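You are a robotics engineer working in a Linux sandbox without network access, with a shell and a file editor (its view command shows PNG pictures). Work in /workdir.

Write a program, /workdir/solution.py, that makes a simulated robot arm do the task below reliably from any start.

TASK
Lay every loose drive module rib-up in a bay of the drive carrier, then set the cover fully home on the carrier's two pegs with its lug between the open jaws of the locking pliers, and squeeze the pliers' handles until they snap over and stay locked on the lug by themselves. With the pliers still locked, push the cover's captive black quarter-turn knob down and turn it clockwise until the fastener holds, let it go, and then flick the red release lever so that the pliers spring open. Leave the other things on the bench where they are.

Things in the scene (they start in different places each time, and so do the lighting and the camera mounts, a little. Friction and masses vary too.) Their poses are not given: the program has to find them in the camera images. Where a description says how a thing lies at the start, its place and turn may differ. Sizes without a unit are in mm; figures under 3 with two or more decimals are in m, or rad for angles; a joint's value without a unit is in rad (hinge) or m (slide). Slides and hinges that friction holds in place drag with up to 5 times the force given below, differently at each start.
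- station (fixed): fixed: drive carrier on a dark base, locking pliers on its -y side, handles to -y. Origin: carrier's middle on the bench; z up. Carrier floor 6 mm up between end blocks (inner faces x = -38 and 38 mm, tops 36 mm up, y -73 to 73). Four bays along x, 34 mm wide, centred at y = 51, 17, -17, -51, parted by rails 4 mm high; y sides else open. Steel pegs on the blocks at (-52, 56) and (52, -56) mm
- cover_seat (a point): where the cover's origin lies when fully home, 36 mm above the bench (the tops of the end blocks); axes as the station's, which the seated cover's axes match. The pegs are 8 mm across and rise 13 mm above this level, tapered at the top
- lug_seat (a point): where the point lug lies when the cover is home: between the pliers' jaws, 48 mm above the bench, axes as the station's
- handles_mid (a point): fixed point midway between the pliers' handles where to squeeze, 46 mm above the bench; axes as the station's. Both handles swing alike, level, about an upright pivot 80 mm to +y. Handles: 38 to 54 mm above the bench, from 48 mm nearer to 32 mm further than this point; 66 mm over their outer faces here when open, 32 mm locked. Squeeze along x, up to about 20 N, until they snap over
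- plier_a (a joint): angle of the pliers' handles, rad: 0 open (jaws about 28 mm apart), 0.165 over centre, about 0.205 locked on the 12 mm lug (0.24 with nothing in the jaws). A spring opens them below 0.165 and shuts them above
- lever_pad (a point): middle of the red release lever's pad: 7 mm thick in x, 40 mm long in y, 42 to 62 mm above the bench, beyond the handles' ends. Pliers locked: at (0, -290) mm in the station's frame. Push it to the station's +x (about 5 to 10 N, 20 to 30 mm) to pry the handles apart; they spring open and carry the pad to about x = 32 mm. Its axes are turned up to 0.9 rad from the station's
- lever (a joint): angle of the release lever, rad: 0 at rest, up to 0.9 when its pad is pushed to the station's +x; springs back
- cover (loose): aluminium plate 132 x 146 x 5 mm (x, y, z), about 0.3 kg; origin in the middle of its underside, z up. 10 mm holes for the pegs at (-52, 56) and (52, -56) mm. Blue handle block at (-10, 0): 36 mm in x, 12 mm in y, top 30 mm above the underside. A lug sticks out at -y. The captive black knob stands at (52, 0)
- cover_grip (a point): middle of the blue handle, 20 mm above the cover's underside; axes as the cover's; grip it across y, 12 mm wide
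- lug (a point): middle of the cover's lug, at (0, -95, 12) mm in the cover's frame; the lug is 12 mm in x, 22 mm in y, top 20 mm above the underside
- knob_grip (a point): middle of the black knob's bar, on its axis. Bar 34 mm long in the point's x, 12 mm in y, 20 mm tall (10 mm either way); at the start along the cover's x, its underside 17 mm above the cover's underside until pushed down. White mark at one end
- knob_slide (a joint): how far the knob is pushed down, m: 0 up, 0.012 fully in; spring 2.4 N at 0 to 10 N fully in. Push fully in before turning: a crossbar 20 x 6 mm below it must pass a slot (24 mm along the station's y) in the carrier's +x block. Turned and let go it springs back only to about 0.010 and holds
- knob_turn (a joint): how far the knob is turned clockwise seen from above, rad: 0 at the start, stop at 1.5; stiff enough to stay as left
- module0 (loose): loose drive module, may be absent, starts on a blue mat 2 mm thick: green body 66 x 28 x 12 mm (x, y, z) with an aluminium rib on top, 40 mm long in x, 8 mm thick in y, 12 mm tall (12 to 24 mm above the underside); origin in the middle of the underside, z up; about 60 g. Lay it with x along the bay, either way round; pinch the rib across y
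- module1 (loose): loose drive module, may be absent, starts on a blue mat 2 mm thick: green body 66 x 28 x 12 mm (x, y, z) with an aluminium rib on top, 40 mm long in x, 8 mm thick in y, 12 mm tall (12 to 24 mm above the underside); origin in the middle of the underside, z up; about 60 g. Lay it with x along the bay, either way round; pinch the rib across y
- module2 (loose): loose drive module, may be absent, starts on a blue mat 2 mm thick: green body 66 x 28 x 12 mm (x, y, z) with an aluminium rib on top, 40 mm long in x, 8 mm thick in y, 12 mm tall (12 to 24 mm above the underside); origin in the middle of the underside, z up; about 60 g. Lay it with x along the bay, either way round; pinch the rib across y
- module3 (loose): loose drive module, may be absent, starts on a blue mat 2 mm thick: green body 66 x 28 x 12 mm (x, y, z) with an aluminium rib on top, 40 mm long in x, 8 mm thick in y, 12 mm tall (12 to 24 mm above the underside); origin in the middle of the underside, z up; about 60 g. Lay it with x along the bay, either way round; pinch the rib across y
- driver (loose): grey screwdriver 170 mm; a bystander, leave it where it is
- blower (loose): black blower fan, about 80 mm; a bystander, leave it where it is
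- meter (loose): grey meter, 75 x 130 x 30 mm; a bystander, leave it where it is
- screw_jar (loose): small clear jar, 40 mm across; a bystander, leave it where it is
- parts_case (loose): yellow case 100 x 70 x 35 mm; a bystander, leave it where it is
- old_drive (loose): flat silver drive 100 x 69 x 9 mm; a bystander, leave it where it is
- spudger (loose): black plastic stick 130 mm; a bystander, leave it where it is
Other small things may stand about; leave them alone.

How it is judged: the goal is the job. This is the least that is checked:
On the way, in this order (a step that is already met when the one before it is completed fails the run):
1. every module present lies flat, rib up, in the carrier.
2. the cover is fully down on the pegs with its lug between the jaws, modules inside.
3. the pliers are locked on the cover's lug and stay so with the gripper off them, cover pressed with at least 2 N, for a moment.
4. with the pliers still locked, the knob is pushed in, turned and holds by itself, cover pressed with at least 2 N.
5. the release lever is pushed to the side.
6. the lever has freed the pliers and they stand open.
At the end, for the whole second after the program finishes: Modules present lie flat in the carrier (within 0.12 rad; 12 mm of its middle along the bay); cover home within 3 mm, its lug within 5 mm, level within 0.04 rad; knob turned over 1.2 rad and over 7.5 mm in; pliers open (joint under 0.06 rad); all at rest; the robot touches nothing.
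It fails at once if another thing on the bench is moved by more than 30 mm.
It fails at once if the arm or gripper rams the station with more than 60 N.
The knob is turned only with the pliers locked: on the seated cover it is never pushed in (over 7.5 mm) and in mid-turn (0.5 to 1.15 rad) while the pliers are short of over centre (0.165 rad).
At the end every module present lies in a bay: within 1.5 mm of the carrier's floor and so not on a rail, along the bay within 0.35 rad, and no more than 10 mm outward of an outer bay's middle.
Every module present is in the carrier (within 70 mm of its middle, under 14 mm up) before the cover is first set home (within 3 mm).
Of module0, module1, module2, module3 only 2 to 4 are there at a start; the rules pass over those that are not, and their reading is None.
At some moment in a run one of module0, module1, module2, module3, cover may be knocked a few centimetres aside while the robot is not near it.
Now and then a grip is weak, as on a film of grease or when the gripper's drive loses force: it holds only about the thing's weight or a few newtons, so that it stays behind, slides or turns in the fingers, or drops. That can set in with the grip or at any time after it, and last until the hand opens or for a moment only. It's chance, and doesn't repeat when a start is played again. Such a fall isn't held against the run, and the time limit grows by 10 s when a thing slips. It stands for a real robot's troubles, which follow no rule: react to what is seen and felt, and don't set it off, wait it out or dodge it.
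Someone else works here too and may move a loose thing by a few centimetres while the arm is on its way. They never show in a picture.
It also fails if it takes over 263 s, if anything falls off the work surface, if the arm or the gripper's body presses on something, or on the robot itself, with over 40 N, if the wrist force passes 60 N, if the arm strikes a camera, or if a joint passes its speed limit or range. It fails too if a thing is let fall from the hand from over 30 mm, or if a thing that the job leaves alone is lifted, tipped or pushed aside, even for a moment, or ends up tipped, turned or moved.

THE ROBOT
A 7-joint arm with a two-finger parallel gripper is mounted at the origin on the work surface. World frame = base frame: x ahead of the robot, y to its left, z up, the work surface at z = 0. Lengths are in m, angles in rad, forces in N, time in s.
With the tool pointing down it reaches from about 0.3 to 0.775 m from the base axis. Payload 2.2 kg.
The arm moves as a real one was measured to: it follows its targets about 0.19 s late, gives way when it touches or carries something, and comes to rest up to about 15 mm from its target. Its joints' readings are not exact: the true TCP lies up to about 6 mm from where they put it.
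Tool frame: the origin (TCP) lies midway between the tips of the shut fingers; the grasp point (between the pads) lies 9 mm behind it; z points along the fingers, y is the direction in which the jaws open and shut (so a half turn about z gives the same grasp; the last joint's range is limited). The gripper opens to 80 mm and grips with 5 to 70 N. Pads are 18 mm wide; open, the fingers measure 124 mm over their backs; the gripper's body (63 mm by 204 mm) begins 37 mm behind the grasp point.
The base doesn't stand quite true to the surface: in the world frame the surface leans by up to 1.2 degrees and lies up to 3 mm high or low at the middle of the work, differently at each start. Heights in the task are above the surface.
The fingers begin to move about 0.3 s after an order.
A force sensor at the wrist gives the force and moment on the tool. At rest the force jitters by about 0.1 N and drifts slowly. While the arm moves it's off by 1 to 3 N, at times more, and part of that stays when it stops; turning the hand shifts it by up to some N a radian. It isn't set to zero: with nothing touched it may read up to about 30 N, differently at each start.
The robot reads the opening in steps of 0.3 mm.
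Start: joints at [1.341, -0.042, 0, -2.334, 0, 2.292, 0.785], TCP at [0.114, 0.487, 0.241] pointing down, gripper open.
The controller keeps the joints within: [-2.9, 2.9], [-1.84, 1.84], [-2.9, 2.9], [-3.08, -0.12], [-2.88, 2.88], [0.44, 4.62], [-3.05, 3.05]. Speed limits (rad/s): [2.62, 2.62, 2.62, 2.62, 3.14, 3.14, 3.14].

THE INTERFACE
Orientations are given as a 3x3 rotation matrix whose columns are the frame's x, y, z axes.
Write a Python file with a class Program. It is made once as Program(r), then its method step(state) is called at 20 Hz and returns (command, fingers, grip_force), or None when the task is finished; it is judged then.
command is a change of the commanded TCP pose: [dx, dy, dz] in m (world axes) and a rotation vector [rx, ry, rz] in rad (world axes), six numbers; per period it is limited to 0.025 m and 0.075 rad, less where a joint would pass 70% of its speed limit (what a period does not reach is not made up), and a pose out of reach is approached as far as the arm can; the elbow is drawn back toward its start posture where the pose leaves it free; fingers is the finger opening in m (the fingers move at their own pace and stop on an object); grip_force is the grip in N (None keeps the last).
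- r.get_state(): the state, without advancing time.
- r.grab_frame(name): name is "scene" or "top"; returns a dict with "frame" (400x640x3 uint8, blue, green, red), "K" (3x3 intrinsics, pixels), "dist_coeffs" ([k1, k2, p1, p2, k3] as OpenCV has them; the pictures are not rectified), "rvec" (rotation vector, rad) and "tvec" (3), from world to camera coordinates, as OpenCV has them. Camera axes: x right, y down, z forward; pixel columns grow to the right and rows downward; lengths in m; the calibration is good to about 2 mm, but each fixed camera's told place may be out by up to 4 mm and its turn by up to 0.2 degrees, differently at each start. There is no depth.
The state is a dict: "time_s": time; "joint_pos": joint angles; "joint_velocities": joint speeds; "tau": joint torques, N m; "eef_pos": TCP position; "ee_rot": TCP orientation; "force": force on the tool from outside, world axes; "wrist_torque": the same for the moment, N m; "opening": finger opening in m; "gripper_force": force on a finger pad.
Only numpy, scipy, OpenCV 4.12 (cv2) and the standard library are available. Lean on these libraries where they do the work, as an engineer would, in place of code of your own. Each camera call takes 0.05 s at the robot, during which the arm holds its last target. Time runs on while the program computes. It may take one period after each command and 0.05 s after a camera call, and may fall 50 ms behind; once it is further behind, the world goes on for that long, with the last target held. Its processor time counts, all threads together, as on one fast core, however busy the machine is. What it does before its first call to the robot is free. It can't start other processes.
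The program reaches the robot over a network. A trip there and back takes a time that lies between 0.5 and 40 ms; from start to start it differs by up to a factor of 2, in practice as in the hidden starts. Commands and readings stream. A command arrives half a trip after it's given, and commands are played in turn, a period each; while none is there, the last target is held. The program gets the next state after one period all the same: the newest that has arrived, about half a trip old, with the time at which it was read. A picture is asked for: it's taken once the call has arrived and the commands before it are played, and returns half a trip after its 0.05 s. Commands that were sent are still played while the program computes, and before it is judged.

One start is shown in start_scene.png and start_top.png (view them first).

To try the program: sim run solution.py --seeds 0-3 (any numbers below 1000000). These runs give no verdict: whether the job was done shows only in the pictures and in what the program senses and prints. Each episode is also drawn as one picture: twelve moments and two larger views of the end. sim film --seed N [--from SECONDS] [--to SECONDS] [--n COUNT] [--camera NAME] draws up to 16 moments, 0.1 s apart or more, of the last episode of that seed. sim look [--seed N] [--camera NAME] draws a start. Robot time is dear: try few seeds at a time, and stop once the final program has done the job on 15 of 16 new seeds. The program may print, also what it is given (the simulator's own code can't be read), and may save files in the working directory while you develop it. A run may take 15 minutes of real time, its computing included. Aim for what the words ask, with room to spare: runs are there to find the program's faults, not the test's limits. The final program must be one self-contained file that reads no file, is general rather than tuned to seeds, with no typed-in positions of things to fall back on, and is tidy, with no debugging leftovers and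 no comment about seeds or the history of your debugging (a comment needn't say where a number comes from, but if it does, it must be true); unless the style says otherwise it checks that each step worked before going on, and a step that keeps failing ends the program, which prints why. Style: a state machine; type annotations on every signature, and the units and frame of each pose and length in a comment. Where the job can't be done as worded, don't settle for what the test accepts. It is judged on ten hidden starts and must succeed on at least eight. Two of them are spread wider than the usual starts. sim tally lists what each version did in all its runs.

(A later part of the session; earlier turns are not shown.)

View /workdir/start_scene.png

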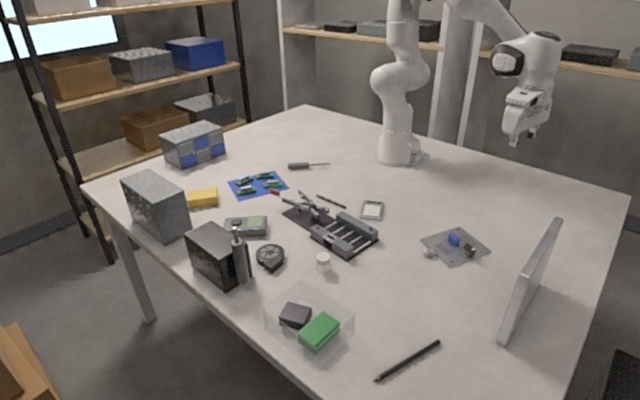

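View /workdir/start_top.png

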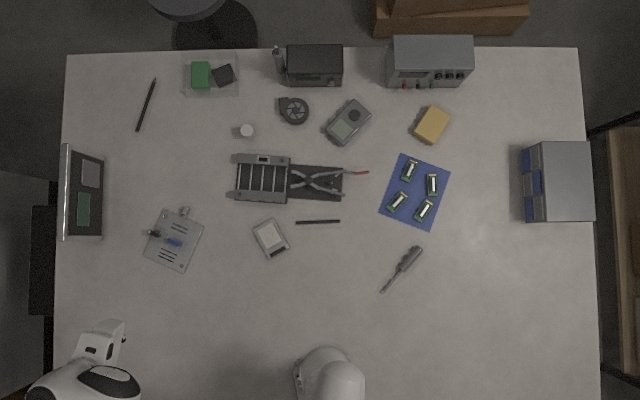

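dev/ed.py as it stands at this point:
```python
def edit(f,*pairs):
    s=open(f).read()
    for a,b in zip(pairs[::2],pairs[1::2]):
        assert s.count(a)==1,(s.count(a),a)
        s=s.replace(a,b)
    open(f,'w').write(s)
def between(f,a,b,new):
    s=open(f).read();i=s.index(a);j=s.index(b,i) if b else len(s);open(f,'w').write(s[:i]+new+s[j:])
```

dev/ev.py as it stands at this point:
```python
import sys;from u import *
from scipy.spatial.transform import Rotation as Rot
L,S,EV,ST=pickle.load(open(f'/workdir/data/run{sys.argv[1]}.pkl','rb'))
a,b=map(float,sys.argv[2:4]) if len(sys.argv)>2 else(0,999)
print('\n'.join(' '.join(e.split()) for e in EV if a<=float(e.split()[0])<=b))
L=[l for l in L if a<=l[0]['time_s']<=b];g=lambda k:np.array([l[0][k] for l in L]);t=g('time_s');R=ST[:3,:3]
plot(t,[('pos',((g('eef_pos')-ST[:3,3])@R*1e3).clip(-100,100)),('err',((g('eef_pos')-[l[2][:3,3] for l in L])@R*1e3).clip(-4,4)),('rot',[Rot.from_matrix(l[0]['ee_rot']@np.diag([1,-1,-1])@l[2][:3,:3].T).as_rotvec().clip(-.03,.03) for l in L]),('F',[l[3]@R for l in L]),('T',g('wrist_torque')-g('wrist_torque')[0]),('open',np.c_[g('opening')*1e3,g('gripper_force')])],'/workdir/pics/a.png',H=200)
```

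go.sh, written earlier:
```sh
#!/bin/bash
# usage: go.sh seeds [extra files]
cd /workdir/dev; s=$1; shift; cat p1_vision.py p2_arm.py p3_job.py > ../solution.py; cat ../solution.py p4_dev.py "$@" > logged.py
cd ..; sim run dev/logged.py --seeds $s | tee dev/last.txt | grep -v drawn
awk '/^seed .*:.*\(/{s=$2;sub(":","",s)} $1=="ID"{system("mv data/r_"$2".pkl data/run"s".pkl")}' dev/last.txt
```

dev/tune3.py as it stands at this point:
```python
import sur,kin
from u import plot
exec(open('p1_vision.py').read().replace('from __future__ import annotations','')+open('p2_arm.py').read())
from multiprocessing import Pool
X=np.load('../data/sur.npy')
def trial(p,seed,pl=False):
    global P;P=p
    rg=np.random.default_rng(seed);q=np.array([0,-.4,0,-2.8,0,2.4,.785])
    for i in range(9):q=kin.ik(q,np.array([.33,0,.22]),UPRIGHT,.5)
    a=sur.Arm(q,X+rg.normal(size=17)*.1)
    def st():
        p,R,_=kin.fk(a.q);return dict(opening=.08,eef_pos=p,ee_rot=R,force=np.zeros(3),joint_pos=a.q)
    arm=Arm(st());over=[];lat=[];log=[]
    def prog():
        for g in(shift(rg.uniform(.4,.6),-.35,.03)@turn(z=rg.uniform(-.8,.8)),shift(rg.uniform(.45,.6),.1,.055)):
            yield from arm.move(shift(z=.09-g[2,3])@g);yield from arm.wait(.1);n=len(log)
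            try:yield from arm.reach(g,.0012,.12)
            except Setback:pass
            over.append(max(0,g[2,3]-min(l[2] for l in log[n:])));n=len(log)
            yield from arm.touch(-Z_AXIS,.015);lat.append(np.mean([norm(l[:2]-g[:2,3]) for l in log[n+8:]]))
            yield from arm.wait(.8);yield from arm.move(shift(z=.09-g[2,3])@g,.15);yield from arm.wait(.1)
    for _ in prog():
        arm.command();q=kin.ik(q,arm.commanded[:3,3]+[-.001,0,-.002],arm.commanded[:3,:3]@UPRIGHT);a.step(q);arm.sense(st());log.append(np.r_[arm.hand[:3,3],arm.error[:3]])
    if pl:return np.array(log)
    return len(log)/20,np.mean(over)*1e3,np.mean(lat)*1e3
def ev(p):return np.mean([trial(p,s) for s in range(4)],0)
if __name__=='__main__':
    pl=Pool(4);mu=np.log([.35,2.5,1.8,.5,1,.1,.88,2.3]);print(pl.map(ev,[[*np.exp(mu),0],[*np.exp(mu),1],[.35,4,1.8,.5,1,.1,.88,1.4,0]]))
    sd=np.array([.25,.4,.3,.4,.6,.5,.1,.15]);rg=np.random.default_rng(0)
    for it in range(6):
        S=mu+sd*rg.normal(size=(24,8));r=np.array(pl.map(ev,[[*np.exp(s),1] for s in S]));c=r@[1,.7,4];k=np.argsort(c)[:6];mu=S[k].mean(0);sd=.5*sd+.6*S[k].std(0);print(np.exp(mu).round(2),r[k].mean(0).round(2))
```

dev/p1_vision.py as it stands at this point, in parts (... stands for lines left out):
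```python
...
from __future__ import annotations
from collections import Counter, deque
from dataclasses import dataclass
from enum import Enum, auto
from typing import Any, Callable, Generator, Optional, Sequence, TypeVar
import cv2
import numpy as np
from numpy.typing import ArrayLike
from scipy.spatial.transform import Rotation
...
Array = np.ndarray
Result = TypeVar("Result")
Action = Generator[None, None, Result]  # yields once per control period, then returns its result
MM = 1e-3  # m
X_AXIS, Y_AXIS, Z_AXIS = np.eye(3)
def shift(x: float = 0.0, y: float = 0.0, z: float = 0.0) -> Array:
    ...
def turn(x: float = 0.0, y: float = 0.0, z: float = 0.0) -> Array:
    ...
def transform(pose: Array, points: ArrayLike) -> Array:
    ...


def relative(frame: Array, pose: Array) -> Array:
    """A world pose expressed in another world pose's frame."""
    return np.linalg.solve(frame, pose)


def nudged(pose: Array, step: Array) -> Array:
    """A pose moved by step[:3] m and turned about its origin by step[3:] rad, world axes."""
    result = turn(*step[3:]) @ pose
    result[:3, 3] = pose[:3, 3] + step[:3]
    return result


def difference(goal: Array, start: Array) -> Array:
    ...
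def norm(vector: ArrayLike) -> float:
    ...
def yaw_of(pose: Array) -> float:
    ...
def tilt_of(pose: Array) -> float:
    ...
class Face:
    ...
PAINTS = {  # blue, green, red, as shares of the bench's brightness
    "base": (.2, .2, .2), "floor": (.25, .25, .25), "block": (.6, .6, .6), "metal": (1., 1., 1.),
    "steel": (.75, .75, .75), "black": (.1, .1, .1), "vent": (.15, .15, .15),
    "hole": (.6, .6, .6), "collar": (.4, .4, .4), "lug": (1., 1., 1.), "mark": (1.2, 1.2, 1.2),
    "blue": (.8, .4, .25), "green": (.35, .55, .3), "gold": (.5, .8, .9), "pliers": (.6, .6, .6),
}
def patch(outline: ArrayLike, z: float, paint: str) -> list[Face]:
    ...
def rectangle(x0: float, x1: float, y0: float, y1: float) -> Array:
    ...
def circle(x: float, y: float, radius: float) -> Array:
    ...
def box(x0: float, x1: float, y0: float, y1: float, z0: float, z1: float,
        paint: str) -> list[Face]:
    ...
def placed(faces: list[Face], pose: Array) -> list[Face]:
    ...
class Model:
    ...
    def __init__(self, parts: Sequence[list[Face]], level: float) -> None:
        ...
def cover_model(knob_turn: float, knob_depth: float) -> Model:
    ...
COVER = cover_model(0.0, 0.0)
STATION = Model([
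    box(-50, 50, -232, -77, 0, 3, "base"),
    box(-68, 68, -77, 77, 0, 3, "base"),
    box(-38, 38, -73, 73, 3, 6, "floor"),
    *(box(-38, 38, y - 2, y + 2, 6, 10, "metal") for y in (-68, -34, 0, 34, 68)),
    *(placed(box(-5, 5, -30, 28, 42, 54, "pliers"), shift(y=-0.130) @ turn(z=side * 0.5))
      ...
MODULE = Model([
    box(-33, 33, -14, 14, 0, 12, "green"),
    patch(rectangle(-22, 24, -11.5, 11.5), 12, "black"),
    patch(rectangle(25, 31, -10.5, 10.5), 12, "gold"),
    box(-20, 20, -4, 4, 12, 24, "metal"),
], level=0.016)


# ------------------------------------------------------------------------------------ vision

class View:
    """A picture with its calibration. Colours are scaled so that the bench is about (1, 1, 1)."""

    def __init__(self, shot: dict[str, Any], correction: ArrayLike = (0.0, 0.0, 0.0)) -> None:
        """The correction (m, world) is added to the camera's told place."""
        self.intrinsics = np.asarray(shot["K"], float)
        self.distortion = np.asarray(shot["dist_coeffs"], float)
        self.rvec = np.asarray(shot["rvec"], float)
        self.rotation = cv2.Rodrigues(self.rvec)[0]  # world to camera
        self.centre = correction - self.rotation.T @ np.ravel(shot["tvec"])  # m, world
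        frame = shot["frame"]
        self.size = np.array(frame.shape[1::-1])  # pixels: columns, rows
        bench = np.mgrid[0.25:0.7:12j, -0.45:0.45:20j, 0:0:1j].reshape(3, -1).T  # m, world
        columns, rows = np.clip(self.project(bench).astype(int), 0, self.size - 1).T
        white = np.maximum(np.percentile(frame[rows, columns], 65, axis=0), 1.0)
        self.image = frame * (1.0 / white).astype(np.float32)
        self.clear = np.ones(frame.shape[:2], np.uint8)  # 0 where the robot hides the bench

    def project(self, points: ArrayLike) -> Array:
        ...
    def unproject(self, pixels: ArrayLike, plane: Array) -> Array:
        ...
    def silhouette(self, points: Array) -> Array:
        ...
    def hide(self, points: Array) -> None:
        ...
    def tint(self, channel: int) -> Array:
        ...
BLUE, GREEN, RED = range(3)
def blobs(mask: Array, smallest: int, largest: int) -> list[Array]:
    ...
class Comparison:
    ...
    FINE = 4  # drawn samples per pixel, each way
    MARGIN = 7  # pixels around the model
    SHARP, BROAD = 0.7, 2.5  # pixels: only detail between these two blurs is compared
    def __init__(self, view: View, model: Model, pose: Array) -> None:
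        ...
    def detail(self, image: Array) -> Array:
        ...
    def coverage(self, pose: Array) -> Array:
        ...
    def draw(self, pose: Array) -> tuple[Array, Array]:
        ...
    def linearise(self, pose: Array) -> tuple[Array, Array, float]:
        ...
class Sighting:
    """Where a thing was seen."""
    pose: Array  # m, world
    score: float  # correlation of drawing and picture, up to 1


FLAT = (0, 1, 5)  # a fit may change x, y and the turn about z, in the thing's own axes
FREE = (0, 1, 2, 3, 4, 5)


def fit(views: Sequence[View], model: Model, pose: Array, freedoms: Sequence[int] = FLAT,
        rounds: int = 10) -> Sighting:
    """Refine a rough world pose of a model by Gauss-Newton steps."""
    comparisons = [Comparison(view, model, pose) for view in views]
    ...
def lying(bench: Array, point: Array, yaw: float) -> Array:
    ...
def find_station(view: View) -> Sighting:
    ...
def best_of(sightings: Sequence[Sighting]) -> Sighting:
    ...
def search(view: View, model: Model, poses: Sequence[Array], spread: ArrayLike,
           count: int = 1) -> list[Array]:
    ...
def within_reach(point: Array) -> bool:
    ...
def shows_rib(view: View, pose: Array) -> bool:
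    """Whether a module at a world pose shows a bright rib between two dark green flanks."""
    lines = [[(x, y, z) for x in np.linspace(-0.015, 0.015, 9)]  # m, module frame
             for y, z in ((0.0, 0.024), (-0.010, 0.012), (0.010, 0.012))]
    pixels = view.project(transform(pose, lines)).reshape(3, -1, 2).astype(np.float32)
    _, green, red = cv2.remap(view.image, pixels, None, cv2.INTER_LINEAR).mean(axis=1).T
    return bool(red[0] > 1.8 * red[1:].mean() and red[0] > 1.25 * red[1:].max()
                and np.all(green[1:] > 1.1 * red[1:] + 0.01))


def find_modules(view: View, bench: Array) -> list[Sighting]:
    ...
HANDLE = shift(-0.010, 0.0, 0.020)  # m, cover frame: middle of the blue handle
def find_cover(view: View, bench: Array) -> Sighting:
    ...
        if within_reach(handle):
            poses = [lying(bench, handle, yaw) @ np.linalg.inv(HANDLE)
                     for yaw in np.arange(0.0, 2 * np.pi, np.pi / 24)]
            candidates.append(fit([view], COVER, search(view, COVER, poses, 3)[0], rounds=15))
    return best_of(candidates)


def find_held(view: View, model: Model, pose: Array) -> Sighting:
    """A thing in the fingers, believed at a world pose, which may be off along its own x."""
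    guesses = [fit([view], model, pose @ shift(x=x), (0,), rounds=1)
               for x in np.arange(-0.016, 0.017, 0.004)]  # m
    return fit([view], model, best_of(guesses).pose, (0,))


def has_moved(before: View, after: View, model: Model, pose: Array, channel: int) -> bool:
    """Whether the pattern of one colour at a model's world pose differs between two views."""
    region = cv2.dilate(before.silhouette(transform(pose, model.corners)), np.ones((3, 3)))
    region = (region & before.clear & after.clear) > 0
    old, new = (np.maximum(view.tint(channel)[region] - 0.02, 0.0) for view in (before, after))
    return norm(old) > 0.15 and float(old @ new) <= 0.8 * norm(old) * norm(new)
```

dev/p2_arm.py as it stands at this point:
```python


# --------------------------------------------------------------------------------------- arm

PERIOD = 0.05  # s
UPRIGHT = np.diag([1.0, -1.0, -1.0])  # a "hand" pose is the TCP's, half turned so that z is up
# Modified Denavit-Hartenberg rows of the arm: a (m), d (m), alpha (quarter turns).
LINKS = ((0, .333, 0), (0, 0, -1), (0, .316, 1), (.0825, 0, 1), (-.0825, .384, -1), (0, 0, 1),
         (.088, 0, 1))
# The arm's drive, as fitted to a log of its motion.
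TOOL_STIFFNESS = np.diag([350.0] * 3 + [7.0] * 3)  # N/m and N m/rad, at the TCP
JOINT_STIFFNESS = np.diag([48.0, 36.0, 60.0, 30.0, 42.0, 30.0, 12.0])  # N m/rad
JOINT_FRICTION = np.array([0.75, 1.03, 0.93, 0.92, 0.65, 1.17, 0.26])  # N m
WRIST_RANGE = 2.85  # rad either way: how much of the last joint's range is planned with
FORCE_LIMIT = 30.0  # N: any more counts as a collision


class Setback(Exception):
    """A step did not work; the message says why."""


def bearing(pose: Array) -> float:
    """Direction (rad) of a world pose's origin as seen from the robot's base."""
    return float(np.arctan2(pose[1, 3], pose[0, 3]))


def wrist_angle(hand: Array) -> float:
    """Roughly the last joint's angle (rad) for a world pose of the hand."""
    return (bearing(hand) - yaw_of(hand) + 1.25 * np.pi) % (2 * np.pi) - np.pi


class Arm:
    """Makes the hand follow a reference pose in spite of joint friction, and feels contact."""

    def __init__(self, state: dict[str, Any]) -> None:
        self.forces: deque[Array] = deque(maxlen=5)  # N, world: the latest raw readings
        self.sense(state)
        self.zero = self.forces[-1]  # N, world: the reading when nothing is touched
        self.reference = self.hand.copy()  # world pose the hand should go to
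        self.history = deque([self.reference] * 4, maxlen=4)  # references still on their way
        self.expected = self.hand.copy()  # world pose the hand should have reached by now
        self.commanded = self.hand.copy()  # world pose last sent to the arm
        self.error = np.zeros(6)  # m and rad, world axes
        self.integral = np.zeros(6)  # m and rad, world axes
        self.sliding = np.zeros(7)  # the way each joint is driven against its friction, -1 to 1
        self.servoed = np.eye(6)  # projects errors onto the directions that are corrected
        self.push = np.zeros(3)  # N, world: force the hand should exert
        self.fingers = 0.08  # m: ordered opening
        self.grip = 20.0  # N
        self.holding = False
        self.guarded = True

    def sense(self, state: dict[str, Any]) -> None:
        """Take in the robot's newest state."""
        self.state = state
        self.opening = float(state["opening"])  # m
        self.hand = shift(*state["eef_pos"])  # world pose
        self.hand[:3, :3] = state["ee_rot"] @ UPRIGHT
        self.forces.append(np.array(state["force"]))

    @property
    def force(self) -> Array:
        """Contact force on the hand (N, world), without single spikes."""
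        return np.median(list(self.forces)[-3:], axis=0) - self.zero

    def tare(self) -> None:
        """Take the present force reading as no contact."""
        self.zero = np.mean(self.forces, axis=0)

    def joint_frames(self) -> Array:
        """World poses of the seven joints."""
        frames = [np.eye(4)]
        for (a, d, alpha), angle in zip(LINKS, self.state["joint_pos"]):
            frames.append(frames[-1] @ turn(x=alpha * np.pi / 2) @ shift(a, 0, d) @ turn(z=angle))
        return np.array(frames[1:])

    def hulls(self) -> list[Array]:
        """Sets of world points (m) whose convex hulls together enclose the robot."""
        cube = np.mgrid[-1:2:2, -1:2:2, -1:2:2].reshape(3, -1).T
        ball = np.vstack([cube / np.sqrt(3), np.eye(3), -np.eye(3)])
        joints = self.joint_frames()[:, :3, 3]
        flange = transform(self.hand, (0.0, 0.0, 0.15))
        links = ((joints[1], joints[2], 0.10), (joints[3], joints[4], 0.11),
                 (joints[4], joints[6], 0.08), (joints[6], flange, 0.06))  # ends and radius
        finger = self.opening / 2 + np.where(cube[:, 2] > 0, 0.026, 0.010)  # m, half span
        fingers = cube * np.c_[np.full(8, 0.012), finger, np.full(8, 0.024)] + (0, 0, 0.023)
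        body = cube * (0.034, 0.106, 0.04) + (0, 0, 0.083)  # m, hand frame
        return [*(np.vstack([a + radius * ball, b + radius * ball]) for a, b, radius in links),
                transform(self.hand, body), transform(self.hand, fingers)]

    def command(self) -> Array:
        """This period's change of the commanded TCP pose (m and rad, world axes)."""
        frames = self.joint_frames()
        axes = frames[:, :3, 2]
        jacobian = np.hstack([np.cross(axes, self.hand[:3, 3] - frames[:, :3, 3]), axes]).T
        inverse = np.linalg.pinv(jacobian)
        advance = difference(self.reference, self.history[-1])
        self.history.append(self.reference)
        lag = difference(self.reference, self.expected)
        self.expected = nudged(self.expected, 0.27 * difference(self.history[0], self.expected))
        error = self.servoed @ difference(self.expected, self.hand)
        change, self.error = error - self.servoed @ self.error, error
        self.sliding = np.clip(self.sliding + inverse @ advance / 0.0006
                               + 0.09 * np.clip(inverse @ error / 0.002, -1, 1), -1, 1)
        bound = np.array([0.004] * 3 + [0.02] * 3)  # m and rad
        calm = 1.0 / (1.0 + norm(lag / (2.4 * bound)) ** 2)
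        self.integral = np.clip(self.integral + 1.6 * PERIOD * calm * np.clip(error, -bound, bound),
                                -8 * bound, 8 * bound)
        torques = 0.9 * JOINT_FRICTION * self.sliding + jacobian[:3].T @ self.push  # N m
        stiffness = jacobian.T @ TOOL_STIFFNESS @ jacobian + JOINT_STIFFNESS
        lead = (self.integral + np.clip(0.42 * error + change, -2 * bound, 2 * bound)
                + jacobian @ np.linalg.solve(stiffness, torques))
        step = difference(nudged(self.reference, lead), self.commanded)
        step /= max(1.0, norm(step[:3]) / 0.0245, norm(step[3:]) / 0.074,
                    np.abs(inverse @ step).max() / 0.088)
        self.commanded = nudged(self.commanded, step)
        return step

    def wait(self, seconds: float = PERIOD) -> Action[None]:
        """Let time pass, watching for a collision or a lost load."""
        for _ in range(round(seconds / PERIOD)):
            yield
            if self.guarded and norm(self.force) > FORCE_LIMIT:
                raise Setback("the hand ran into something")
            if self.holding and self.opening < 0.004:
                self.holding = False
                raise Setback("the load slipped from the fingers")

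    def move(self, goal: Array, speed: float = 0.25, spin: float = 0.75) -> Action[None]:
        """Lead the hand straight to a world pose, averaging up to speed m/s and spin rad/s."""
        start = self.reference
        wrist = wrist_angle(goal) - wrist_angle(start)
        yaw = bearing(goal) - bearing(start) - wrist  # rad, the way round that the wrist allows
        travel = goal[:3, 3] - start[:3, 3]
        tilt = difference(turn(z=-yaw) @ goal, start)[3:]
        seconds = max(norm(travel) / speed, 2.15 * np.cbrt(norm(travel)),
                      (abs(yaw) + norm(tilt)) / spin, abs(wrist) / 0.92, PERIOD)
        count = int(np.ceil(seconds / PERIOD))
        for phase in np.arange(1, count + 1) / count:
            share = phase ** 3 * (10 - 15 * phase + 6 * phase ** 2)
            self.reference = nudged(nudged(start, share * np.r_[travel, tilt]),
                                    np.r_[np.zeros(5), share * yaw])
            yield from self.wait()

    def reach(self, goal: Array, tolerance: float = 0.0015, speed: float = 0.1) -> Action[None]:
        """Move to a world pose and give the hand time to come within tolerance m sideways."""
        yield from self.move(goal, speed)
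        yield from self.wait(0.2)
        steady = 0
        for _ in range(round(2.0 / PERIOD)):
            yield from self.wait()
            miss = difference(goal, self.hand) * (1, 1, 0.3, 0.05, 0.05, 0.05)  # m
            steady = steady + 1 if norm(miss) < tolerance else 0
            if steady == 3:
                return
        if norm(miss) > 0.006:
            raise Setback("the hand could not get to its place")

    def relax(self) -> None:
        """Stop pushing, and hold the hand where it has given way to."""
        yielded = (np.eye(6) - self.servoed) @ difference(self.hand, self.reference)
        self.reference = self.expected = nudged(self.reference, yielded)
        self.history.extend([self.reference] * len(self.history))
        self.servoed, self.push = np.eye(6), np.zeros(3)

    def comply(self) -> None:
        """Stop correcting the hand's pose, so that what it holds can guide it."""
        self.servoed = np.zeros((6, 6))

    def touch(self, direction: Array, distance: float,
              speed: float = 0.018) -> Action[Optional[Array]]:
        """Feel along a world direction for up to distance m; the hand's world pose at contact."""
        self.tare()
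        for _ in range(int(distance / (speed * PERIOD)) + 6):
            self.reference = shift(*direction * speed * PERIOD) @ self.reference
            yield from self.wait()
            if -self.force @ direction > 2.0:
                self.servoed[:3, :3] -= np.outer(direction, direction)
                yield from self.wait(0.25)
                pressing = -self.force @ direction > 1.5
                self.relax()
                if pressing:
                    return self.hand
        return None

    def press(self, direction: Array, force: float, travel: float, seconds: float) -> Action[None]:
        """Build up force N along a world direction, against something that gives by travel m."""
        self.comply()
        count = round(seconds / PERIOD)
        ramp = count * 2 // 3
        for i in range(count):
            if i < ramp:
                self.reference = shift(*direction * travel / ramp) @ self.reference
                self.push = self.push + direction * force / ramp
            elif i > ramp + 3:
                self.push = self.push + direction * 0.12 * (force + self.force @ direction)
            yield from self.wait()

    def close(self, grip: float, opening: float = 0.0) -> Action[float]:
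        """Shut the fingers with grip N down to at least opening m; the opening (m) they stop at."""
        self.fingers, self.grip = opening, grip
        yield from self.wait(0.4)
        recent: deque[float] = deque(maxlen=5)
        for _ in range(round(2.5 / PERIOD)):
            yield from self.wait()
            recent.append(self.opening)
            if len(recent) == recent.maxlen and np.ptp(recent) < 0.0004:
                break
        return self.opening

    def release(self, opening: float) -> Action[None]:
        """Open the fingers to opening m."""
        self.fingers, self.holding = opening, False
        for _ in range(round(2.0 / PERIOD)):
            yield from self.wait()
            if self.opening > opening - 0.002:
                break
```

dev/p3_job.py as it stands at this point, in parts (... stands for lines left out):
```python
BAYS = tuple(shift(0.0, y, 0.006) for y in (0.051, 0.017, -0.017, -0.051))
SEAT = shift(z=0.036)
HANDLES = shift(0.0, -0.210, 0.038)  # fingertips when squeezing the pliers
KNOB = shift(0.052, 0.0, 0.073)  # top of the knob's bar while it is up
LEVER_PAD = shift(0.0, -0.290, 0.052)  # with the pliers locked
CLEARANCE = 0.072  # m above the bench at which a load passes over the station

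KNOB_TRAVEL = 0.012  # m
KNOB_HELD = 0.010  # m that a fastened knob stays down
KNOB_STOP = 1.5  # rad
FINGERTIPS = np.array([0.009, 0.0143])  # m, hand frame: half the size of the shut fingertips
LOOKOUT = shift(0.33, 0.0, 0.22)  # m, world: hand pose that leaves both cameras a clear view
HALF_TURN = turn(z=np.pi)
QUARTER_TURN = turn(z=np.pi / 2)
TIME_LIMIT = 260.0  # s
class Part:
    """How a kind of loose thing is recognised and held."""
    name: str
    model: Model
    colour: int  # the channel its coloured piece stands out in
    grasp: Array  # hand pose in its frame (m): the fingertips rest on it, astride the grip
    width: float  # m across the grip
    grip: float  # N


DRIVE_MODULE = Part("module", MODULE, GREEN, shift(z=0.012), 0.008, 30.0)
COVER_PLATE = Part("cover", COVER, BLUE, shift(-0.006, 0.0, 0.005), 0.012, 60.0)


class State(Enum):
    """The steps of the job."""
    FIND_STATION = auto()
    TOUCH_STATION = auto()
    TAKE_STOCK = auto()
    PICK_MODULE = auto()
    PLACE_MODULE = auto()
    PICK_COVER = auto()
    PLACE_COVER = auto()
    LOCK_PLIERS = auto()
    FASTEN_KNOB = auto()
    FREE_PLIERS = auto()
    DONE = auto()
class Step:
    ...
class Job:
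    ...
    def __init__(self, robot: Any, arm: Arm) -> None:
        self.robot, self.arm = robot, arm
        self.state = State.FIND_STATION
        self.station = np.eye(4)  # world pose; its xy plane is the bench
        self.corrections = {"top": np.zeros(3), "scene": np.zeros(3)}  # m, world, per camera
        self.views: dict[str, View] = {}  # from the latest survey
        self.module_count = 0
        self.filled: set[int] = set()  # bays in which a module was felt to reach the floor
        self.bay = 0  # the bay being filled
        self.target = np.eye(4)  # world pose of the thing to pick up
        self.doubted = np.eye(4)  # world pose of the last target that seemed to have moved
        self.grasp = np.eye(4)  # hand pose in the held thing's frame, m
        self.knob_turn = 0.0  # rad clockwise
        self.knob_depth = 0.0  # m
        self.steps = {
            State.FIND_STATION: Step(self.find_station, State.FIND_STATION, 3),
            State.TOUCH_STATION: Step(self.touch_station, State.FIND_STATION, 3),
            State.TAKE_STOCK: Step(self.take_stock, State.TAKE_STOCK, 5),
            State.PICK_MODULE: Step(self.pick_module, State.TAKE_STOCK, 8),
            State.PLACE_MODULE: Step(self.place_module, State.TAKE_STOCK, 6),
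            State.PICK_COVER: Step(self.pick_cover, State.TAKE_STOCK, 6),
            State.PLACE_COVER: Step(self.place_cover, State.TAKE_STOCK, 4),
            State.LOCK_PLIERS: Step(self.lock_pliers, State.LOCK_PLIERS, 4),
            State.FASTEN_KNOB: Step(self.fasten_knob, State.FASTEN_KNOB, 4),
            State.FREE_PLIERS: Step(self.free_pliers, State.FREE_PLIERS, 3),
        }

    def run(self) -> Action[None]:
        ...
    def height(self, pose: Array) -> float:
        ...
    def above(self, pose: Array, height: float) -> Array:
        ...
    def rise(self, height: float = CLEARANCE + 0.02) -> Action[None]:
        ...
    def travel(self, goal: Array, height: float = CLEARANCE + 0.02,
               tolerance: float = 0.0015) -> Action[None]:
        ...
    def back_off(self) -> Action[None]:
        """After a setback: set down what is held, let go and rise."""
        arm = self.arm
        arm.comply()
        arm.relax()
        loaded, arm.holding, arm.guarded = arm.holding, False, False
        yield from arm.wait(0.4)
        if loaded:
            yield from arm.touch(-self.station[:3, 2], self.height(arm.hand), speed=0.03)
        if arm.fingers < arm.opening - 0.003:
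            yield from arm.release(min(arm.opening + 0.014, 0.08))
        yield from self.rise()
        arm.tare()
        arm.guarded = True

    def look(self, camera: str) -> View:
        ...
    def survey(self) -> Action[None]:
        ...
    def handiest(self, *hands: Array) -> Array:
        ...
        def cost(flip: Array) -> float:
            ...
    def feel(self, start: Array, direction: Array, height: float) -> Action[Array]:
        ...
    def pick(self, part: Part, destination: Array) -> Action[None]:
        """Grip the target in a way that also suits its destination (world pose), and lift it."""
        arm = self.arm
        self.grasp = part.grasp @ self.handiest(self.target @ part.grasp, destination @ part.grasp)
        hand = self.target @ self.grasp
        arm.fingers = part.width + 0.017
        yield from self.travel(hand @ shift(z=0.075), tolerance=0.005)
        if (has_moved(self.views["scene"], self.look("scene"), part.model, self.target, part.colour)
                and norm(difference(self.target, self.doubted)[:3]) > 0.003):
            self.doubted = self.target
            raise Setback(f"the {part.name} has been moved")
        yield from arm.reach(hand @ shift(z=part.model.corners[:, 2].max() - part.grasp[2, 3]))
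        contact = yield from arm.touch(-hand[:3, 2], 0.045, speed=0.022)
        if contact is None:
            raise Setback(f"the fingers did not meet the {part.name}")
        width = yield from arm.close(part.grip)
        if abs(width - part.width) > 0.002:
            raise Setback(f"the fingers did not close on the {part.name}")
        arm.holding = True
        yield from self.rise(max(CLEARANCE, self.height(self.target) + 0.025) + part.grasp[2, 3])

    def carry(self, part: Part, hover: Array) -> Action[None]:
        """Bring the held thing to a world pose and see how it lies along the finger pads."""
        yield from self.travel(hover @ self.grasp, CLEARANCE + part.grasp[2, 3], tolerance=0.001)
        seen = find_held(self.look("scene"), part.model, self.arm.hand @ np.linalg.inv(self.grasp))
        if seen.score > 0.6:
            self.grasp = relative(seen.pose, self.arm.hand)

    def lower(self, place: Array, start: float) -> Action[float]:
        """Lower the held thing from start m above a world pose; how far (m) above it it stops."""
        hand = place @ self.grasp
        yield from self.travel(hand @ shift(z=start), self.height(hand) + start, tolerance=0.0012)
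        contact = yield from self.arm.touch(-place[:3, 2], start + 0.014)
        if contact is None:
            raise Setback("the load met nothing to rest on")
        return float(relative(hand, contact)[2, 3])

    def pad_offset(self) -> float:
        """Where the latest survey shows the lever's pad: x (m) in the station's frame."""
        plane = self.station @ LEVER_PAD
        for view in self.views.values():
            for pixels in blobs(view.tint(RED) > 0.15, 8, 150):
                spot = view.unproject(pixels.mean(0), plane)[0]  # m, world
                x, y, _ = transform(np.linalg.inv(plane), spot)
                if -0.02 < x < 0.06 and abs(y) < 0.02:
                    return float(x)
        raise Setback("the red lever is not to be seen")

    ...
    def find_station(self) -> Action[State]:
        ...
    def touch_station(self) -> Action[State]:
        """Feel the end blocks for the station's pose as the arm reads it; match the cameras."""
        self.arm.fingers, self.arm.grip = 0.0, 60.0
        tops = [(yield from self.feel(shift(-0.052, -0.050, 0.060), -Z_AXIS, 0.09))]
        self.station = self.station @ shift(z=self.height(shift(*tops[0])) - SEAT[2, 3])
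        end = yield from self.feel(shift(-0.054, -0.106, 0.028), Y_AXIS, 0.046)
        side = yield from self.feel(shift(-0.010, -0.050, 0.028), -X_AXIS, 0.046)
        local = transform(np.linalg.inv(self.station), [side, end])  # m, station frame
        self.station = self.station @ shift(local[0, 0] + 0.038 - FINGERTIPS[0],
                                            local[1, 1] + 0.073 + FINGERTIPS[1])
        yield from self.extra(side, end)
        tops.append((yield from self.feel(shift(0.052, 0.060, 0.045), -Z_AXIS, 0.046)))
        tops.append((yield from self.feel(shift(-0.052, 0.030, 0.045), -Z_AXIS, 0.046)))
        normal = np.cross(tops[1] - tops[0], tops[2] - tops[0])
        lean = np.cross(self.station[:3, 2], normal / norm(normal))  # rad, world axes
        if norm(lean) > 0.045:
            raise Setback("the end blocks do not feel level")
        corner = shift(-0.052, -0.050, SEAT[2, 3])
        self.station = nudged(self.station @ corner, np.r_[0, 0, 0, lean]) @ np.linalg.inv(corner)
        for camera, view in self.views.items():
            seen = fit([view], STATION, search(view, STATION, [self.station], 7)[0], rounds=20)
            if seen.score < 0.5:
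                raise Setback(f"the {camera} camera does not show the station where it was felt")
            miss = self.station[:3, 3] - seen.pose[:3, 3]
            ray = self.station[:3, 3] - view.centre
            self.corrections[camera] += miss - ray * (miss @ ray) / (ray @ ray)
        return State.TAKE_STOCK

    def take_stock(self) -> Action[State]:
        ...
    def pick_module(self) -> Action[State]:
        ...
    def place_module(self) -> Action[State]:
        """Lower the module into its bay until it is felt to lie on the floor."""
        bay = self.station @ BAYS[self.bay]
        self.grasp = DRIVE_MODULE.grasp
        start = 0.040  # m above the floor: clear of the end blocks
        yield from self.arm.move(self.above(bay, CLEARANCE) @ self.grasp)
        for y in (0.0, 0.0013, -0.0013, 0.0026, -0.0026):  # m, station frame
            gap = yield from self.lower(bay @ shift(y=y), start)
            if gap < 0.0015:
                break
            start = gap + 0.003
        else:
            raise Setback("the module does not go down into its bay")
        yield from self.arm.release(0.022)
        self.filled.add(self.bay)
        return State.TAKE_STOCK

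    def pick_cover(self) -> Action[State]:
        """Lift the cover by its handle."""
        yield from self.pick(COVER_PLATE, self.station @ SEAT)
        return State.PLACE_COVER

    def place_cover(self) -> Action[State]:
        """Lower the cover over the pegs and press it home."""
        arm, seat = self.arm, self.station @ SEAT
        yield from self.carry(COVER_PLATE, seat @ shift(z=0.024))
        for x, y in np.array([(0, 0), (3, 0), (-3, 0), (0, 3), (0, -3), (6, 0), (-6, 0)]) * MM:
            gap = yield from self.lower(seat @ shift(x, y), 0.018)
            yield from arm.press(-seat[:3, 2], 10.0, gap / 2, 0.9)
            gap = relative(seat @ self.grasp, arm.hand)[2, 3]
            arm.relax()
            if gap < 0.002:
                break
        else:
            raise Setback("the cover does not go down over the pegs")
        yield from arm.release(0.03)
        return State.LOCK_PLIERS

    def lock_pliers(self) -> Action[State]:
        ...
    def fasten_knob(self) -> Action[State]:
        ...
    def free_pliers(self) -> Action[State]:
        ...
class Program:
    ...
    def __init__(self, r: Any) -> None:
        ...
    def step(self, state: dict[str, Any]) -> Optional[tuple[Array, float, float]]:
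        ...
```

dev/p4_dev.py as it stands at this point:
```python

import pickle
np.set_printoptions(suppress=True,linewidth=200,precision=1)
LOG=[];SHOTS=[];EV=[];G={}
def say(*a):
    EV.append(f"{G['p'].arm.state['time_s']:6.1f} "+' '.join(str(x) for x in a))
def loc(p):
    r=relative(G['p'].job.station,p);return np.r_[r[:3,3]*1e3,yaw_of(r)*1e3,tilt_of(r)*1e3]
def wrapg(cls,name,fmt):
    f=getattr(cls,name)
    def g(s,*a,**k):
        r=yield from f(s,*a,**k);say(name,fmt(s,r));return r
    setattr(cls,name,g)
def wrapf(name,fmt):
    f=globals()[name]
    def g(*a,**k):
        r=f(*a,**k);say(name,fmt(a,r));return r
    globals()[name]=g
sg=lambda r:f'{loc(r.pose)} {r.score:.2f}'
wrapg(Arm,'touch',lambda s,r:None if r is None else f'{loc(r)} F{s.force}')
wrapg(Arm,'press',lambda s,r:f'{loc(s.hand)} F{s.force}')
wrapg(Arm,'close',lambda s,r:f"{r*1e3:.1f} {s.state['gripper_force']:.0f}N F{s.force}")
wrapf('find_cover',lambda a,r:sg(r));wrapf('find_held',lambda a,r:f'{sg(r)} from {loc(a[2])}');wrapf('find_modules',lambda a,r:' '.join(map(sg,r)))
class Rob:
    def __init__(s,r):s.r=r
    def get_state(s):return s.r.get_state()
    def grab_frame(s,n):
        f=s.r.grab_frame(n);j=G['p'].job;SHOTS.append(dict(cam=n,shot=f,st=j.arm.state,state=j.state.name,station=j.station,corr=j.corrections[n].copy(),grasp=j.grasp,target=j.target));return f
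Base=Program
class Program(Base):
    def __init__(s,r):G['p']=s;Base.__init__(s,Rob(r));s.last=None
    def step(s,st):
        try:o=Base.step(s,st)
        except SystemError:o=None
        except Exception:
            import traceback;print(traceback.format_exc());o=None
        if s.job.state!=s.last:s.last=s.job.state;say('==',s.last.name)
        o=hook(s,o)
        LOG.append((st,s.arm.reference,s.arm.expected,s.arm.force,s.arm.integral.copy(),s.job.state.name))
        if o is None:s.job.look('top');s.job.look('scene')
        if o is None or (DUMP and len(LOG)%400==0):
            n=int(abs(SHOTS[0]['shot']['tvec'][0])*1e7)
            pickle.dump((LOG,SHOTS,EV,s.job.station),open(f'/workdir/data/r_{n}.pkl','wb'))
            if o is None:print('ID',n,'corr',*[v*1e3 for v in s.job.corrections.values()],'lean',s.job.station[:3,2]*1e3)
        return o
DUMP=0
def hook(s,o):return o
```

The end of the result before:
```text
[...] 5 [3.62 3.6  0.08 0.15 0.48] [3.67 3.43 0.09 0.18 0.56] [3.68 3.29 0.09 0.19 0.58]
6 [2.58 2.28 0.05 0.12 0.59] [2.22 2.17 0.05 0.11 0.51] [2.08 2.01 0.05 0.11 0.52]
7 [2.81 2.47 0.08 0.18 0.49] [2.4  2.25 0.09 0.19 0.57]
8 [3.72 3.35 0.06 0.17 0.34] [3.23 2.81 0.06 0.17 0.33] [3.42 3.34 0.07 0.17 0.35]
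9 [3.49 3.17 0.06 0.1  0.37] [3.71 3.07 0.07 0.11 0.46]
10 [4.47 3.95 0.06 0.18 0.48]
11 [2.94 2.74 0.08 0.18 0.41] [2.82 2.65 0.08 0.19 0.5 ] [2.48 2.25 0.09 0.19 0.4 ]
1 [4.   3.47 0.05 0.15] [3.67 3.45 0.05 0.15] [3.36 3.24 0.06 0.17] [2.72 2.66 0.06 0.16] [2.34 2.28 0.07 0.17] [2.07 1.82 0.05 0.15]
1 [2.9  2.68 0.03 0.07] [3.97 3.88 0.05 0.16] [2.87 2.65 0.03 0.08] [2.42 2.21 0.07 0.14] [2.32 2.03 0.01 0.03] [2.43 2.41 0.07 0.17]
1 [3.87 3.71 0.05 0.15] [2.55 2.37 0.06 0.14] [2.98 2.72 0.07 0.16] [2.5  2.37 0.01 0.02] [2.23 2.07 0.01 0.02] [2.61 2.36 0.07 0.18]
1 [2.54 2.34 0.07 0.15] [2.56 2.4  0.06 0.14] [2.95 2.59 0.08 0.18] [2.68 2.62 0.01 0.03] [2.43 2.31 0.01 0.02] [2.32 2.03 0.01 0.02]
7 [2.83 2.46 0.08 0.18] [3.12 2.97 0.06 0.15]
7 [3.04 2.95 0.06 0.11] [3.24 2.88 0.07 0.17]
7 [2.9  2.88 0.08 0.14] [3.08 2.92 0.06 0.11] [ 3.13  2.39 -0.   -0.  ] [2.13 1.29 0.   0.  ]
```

```bash
cd /workdir/dev; python3 - <<'E'
from ed import *
edit('p1_vision.py','(-0.010, 0.012), (0.010, 0.012)','(-0.011, 0.012), (0.011, 0.012)','red[0] > 1.8 * red[1:].mean() and red[0] > 1.25','red[0] > 1.6 * red[1:].mean() and red[0] > 1.3',
'np.all(green[1:] > 1.1 * red[1:] + 0.01)','np.all((green - red)[1:] > 0.05 * (green[1:] + 0.1))',
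'correction: ArrayLike = (0.0, 0.0, 0.0))','correction: Array = np.eye(4))','''The correction (m, world) is added to the camera's told place.''','''The correction, a rigid motion (m, world), moves the camera from its told pose.''',
'''        self.rvec = np.asarray(shot["rvec"], float)
        self.rotation = cv2.Rodrigues(self.rvec)[0]  # world to camera
        self.centre = correction - self.rotation.T @ np.ravel(shot["tvec"])  # m, world
''','''        told = shift(*np.ravel(shot["tvec"])) @ turn(*np.ravel(shot["rvec"]))  # world to camera
        pose = correction @ np.linalg.inv(told)  # the camera's, m, world
        self.rotation = pose[:3, :3].T  # world to camera
        self.rvec = Rotation.from_matrix(self.rotation).as_rotvec()
        self.centre = pose[:3, 3]  # m, world
''')
between('p1_vision.py','def find_held','def has_moved','''def find_raised(top: View, scene: View, model: Model, pose: Array) -> Sighting:
    """The full pose of a thing that the top view shows at a world pose, but may lie higher."""
    ray = top.centre - pose[:3, 3]
    guesses = [fit([scene], model, shift(*ray * height / ray[2]) @ pose, rounds=1)
               for height in np.arange(0.0, 0.065, 0.004)]  # m
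    guesses.sort(key=lambda each: -each.score)
    return best_of([fit([top, scene], model, each.pose, FREE, rounds=20) for each in guesses[:3]])


def find_held(view: View, model: Model, pose: Array) -> Sighting:
    """A thing pinched across its y and believed at a world pose; it may have slid and swung."""
    poses = [pose @ turn(y=pitch) for pitch in np.arange(-0.3, 0.31, 0.1)]
    rough = search(view, model, poses, 5)[0]
    ray, across = rough[:3, 3] - view.centre, pose[:3, 1]
    rough = shift(*ray * ((pose - rough)[:3, 3] @ across) / (ray @ across)) @ rough
    return best_of([fit([view], model, start, PINCHED, rounds=15) for start in (pose, rough)])


''')
edit('p1_vision.py','FREE = (0, 1, 2, 3, 4, 5)','PINCHED = (0, 2, 4)  # x, z and the turn about y\nFREE = (0, 1, 2, 3, 4, 5)')
edit('p2_arm.py','''        self.holding = False
        self.guarded''','''        self.load = 0.0  # N: weight of what is being carried
        self.guarded''','''if self.holding and self.opening < 0.004:
                self.holding = False''','''if self.load and self.opening < 0.004:
                self.load = 0.0''','self.fingers, self.holding = opening, False','self.fingers, self.load = opening, 0.0',
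'''        torques = 0.9 * JOINT_FRICTION * self.sliding + jacobian[:3].T @ self.push  # N m''',
'''        torques = (0.9 * JOINT_FRICTION * self.sliding
                   + jacobian[:3].T @ (self.push + self.load * Z_AXIS))  # N m''',
'opening - 0.002:','opening - 0.001:')
f='p3_job.py'
edit(f,'''    grip: float  # N
''','''    grip: float  # N
    weight: float  # N
''','0.008, 30.0)','0.008, 40.0, 0.6)','shift(-0.006, 0.0, 0.005), 0.012, 60.0)','shift(-0.004, 0.0, 0.005), 0.012, 65.0, 3.0)',
'{"top": np.zeros(3), "scene": np.zeros(3)}','{"top": np.eye(4), "scene": np.eye(4)}',
'loaded, arm.holding, arm.guarded = arm.holding, False, False','loaded, arm.load, arm.guarded = arm.load > 0, 0.0, False','arm.holding = True','arm.load = part.weight')
between(f,'    def carry(','    def lower(','')
edit(f,'''    def pad_offset(''','''    def regrip(self, part: Part, place: Array) -> Action[float]:
        """Let the held part rest and feel how far (m) above a world pose it really lies.

        This also undoes any slide in the fingers, which are left just open.
        """
        yield from self.arm.release(part.width + 0.003)
        contact = yield from self.arm.touch(-place[:3, 2], 0.025)
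        if contact is None:
            raise Setback(f"the {part.name} is no longer under the fingers")
        return float(relative(place @ part.grasp, contact)[2, 3])

    def grip(self, part: Part) -> Action[None]:
        """Shut the fingers on a part and check its width."""
        width = yield from self.arm.close(part.grip)
        if abs(width - part.width) > 0.002:
            raise Setback(f"the fingers did not close on the {part.name}")
        self.arm.load = part.weight

    def pad_offset(''','''        width = yield from arm.close(part.grip)
        if abs(width - part.width) > 0.002:
            raise Setback(f"the fingers did not close on the {part.name}")
        arm.load = part.weight
''','''        yield from self.grip(part)
''')
between(f,'        end = yield from self.feel','        tops.append((yield from self.feel(shift(0.052','''        end = yield from self.feel(shift(-0.054, -0.106, 0.028), Y_AXIS, 0.044)
        near = yield from self.feel(shift(-0.012, -0.055, 0.028), -X_AXIS, 0.044)
        local = transform(np.linalg.inv(self.station), [near, end])  # m, station frame
        self.station = self.station @ shift(local[0, 0] + 0.038 - FINGERTIPS[0],
                                            local[1, 1] + 0.073 + FINGERTIPS[1])
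        far = yield from self.feel(shift(-0.020, 0.055, 0.028), -X_AXIS, 0.0)
        along = (far - near) @ self.station[:3, :3]  # m, station axes
        self.station = self.station @ about(corner, turn(z=np.arctan2(-along[0], along[1])))
''')
between(f,'        lean = np.cross','        return State.TAKE_STOCK','''        lean = np.cross(Z_AXIS, normal / norm(normal) @ self.station[:3, :3])  # rad, station axes
        if norm(lean) > 0.045 or abs(along[0]) > 0.004:
            raise Setback("the end blocks do not feel as they look")
        self.station = self.station @ about(corner, turn(*lean))
        twist = 0.0  # rad between the cameras' headings and the arm's; the top view tells it best
        for camera, view in self.views.items():
            seen = fit([view], STATION, search(view, STATION, [self.station], 7)[0], rounds=20)
            if seen.score < 0.5:
                raise Setback(f"the {camera} camera does not show the station where it was felt")
            miss = difference(self.station, seen.pose)
            twist = miss[5] if camera == "top" else twist
            ray = self.station[:3, 3] - view.centre
            across = miss[:3] - ray * (miss[:3] @ ray) / (ray @ ray)  # m, world
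            self.corrections[camera] = (about(self.station, turn(z=twist)) @ shift(*across)
                                        @ self.corrections[camera])
''')
edit(f,'''        tops = [(yield from self.feel(shift(-0.052, -0.050, 0.060), -Z_AXIS, 0.09))]''','''        corner = SEAT @ shift(-0.052, -0.050)  # m, station frame: where it is first touched
        tops = [(yield from self.feel(corner @ shift(z=0.02), -Z_AXIS, 0.09))]''')
edit('p1_vision.py','def nudged(','''def about(pivot: Array, motion: Array) -> Array:
    """A rigid motion (m) given in the frame of the pose pivot, expressed in its parent frame."""
    return pivot @ motion @ np.linalg.inv(pivot)


def nudged(''')
between(f,'        bay = self.station @ BAYS[self.bay]\n','        yield from self.arm.release(0.022)','''        bay = self.station @ BAYS[self.bay]
        self.grasp = DRIVE_MODULE.grasp
        yield from self.arm.move(self.above(bay, CLEARANCE) @ self.grasp)
        alongs = deque([0.0, 0.005, -0.005, 0.011, -0.011])  # m, station x: places to try
        acrosses = deque([0.0, 0.0014, -0.0014, 0.0028, -0.0028])  # m, station y
        start = 0.038  # m above the floor: clear of the end blocks
        regripped = False
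        while True:
            gap = yield from self.lower(bay @ shift(alongs[0], acrosses[0]), start)
            on_block = gap > 0.022
            if gap > SEATED and not on_block and not regripped:
                gap, regripped = (yield from self.regrip(DRIVE_MODULE, bay)), True
                if gap > SEATED:
                    yield from self.grip(DRIVE_MODULE)
            if gap <= SEATED:
                break
            (alongs if on_block else acrosses).popleft()
            if not (alongs and acrosses):
                raise Setback("the module does not go down into its bay")
            start = gap + 0.005
''')
between(f,'        yield from self.carry(COVER','        else:\n            raise Setback("the cover does not','''        yield from arm.reach(self.above(seat, CLEARANCE) @ self.grasp, 0.003, speed=0.25)
        seen = find_held(self.look("scene"), COVER, arm.hand @ np.linalg.inv(self.grasp))
        if seen.score > 0.6:
            self.grasp = relative(seen.pose, arm.hand)
        for x, y in np.array([(0, 0), (4, 0), (-4, 0), (0, 3), (0, -3)]) * MM:  # station frame
            gap = yield from self.lower(seat @ shift(x, y), 0.019)
            yield from arm.press(-seat[:3, 2], 10.0, max(gap, 0.0) / 2, 0.9)
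            gap = relative(seat @ COVER_PLATE.grasp, arm.hand)[2, 3]
            arm.relax()
            if gap > SEATED:
                gap = yield from self.regrip(COVER_PLATE, seat)
            if gap <= SEATED:
                break
            yield from self.grip(COVER_PLATE)
            self.grasp[2, 3] = COVER_PLATE.grasp[2, 3]
''')
edit(f,'\nKNOB_TRAVEL =','SEATED = 0.0015  # m: a thing felt to lie no higher than this above its place is in it\n\nKNOB_TRAVEL =')
edit('p4_dev.py',"*[v*1e3 for v in s.job.corrections.values()]","*[loc(v@s.job.station)[:4] for v in s.job.corrections.values()]")
E
./go.sh 10 x_stop.py; python3 ev.py 10
```

```text
seed 10: ran (109.46 s, 0.58 s of it while the program computed)
  peaks (forces smoothed over 0.04 s; joint_speed as a share of its limit): {'wrist_N': 17.1, 'joint_speed': 0.54}; upsets: ['module1 knocked at 15.7 s']
  printed:
    Job done with 2 modules.
    ID 199638 corr [ 2.6 -2.1 -0.  -4.8] [ 1.8 -4.6  3.3 -4.8] lean [  7.8  -8.5 999.9]
1 run
0.0 == TOUCH_STATION
5.3 touch [-52.9 -49.8 40. 6.3 5.2] F[-7.2 -0. 13.9]
9.4 touch [-53.4 -89.6 27.5 -1.1 6. ] F[-2. -5.8 2.1]
13.6 touch [-26.5 -54.8 28.2 -0.2 8.8] F[ 3.3 -0.7 -1.8]
16.5 touch [-28.5 54.9 27.7 -0.6 10.5] F[ 3.7 -0.3 -1.7]
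20.3 touch [51.4 59.3 35.9 1. 1.5] F[-2.4 -0.9 5.6]
23.9 touch [-52.4 30. 36.6 -0.2 0.2] F[-2.4 -0.5 4.9]
24.3 == TAKE_STOCK
26.8 find_modules [ 46.5 -462. 2. -405.4 0. ] 0.96 [ 102.1 -395.5 2. -348.2 0. ] 0.96
26.8 == PICK_MODULE
32.0 touch [ 46.6 -461.5 15.5 -405.1 2. ] F[-0.7 1.2 4.1]
32.7 close 7.6 40N F[-0.2 0.1 0.3]
33.7 == PLACE_MODULE
39.8 touch [ 0.6 51.2 18.1 -0.8 3. ] F[-1.1 -0.2 4. ]
40.3 == TAKE_STOCK
43.0 find_modules [ 102.1 -395.4 2. -353.2 0. ] 0.96 [ 2.4 51.1 2. 12.7 0. ] 0.78
43.0 == PICK_MODULE
48.2 touch [ 102.1 -394.9 15.1 -352.4 2. ] F[-1.4 1. 4.4]
49.0 close 7.6 40N F[-0.3 0.1 0.6]
50.0 == PLACE_MODULE
55.5 touch [ 0.5 17.2 18. -1.6 2.8] F[-0.9 -0.5 3.9]
56.1 == TAKE_STOCK
58.8 find_modules [ 2.3 17.4 2. -4.3 0. ] 0.82 [ 2.5 51.3 2. 16.2 0. ] 0.81
58.8 find_cover [-47.9 270.5 0. 658.9 0. ] 0.69
58.8 == PICK_COVER
64.9 touch [-51.1 268. 5.2 658.6 1.1] F[-2.1 -1.5 6. ]
65.7 close 11.7 65N F[-1.6 -1. 3.1]
66.7 == PLACE_COVER
68.4 find_held [-0.7 0.2 69.5 3.5 14.6] 0.88 from [-0.6 0.2 70.9 3.5 3. ]
71.5 touch [-4.4 -0. 41.3 2.1 10. ] F[-1.9 0. 4.9]
72.4 press [-4.5 -0.1 41.1 2. 10.6] F[-5. -0.7 14. ]
73.0 == LOCK_PLIERS
79.4 close 30.0 40N F[ 0.6 -3.8 3.4]
83.9 == FASTEN_KNOB
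89.3 close 11.7 60N F[ 0.4 -0. -0.4]
91.3 press [51.8 -0.2 47.5 0.2 4.5] F[-2.1 -0. 16.1]
95.6 close 0.5 0N F[ 1.7 -1.4 -0.4]
97.6 touch [ 51.6 -0. 63. -1470.3 7.8] F[-3.4 -0.6 6.1]
98.0 == FREE_PLIERS
107.7 == DONE
```

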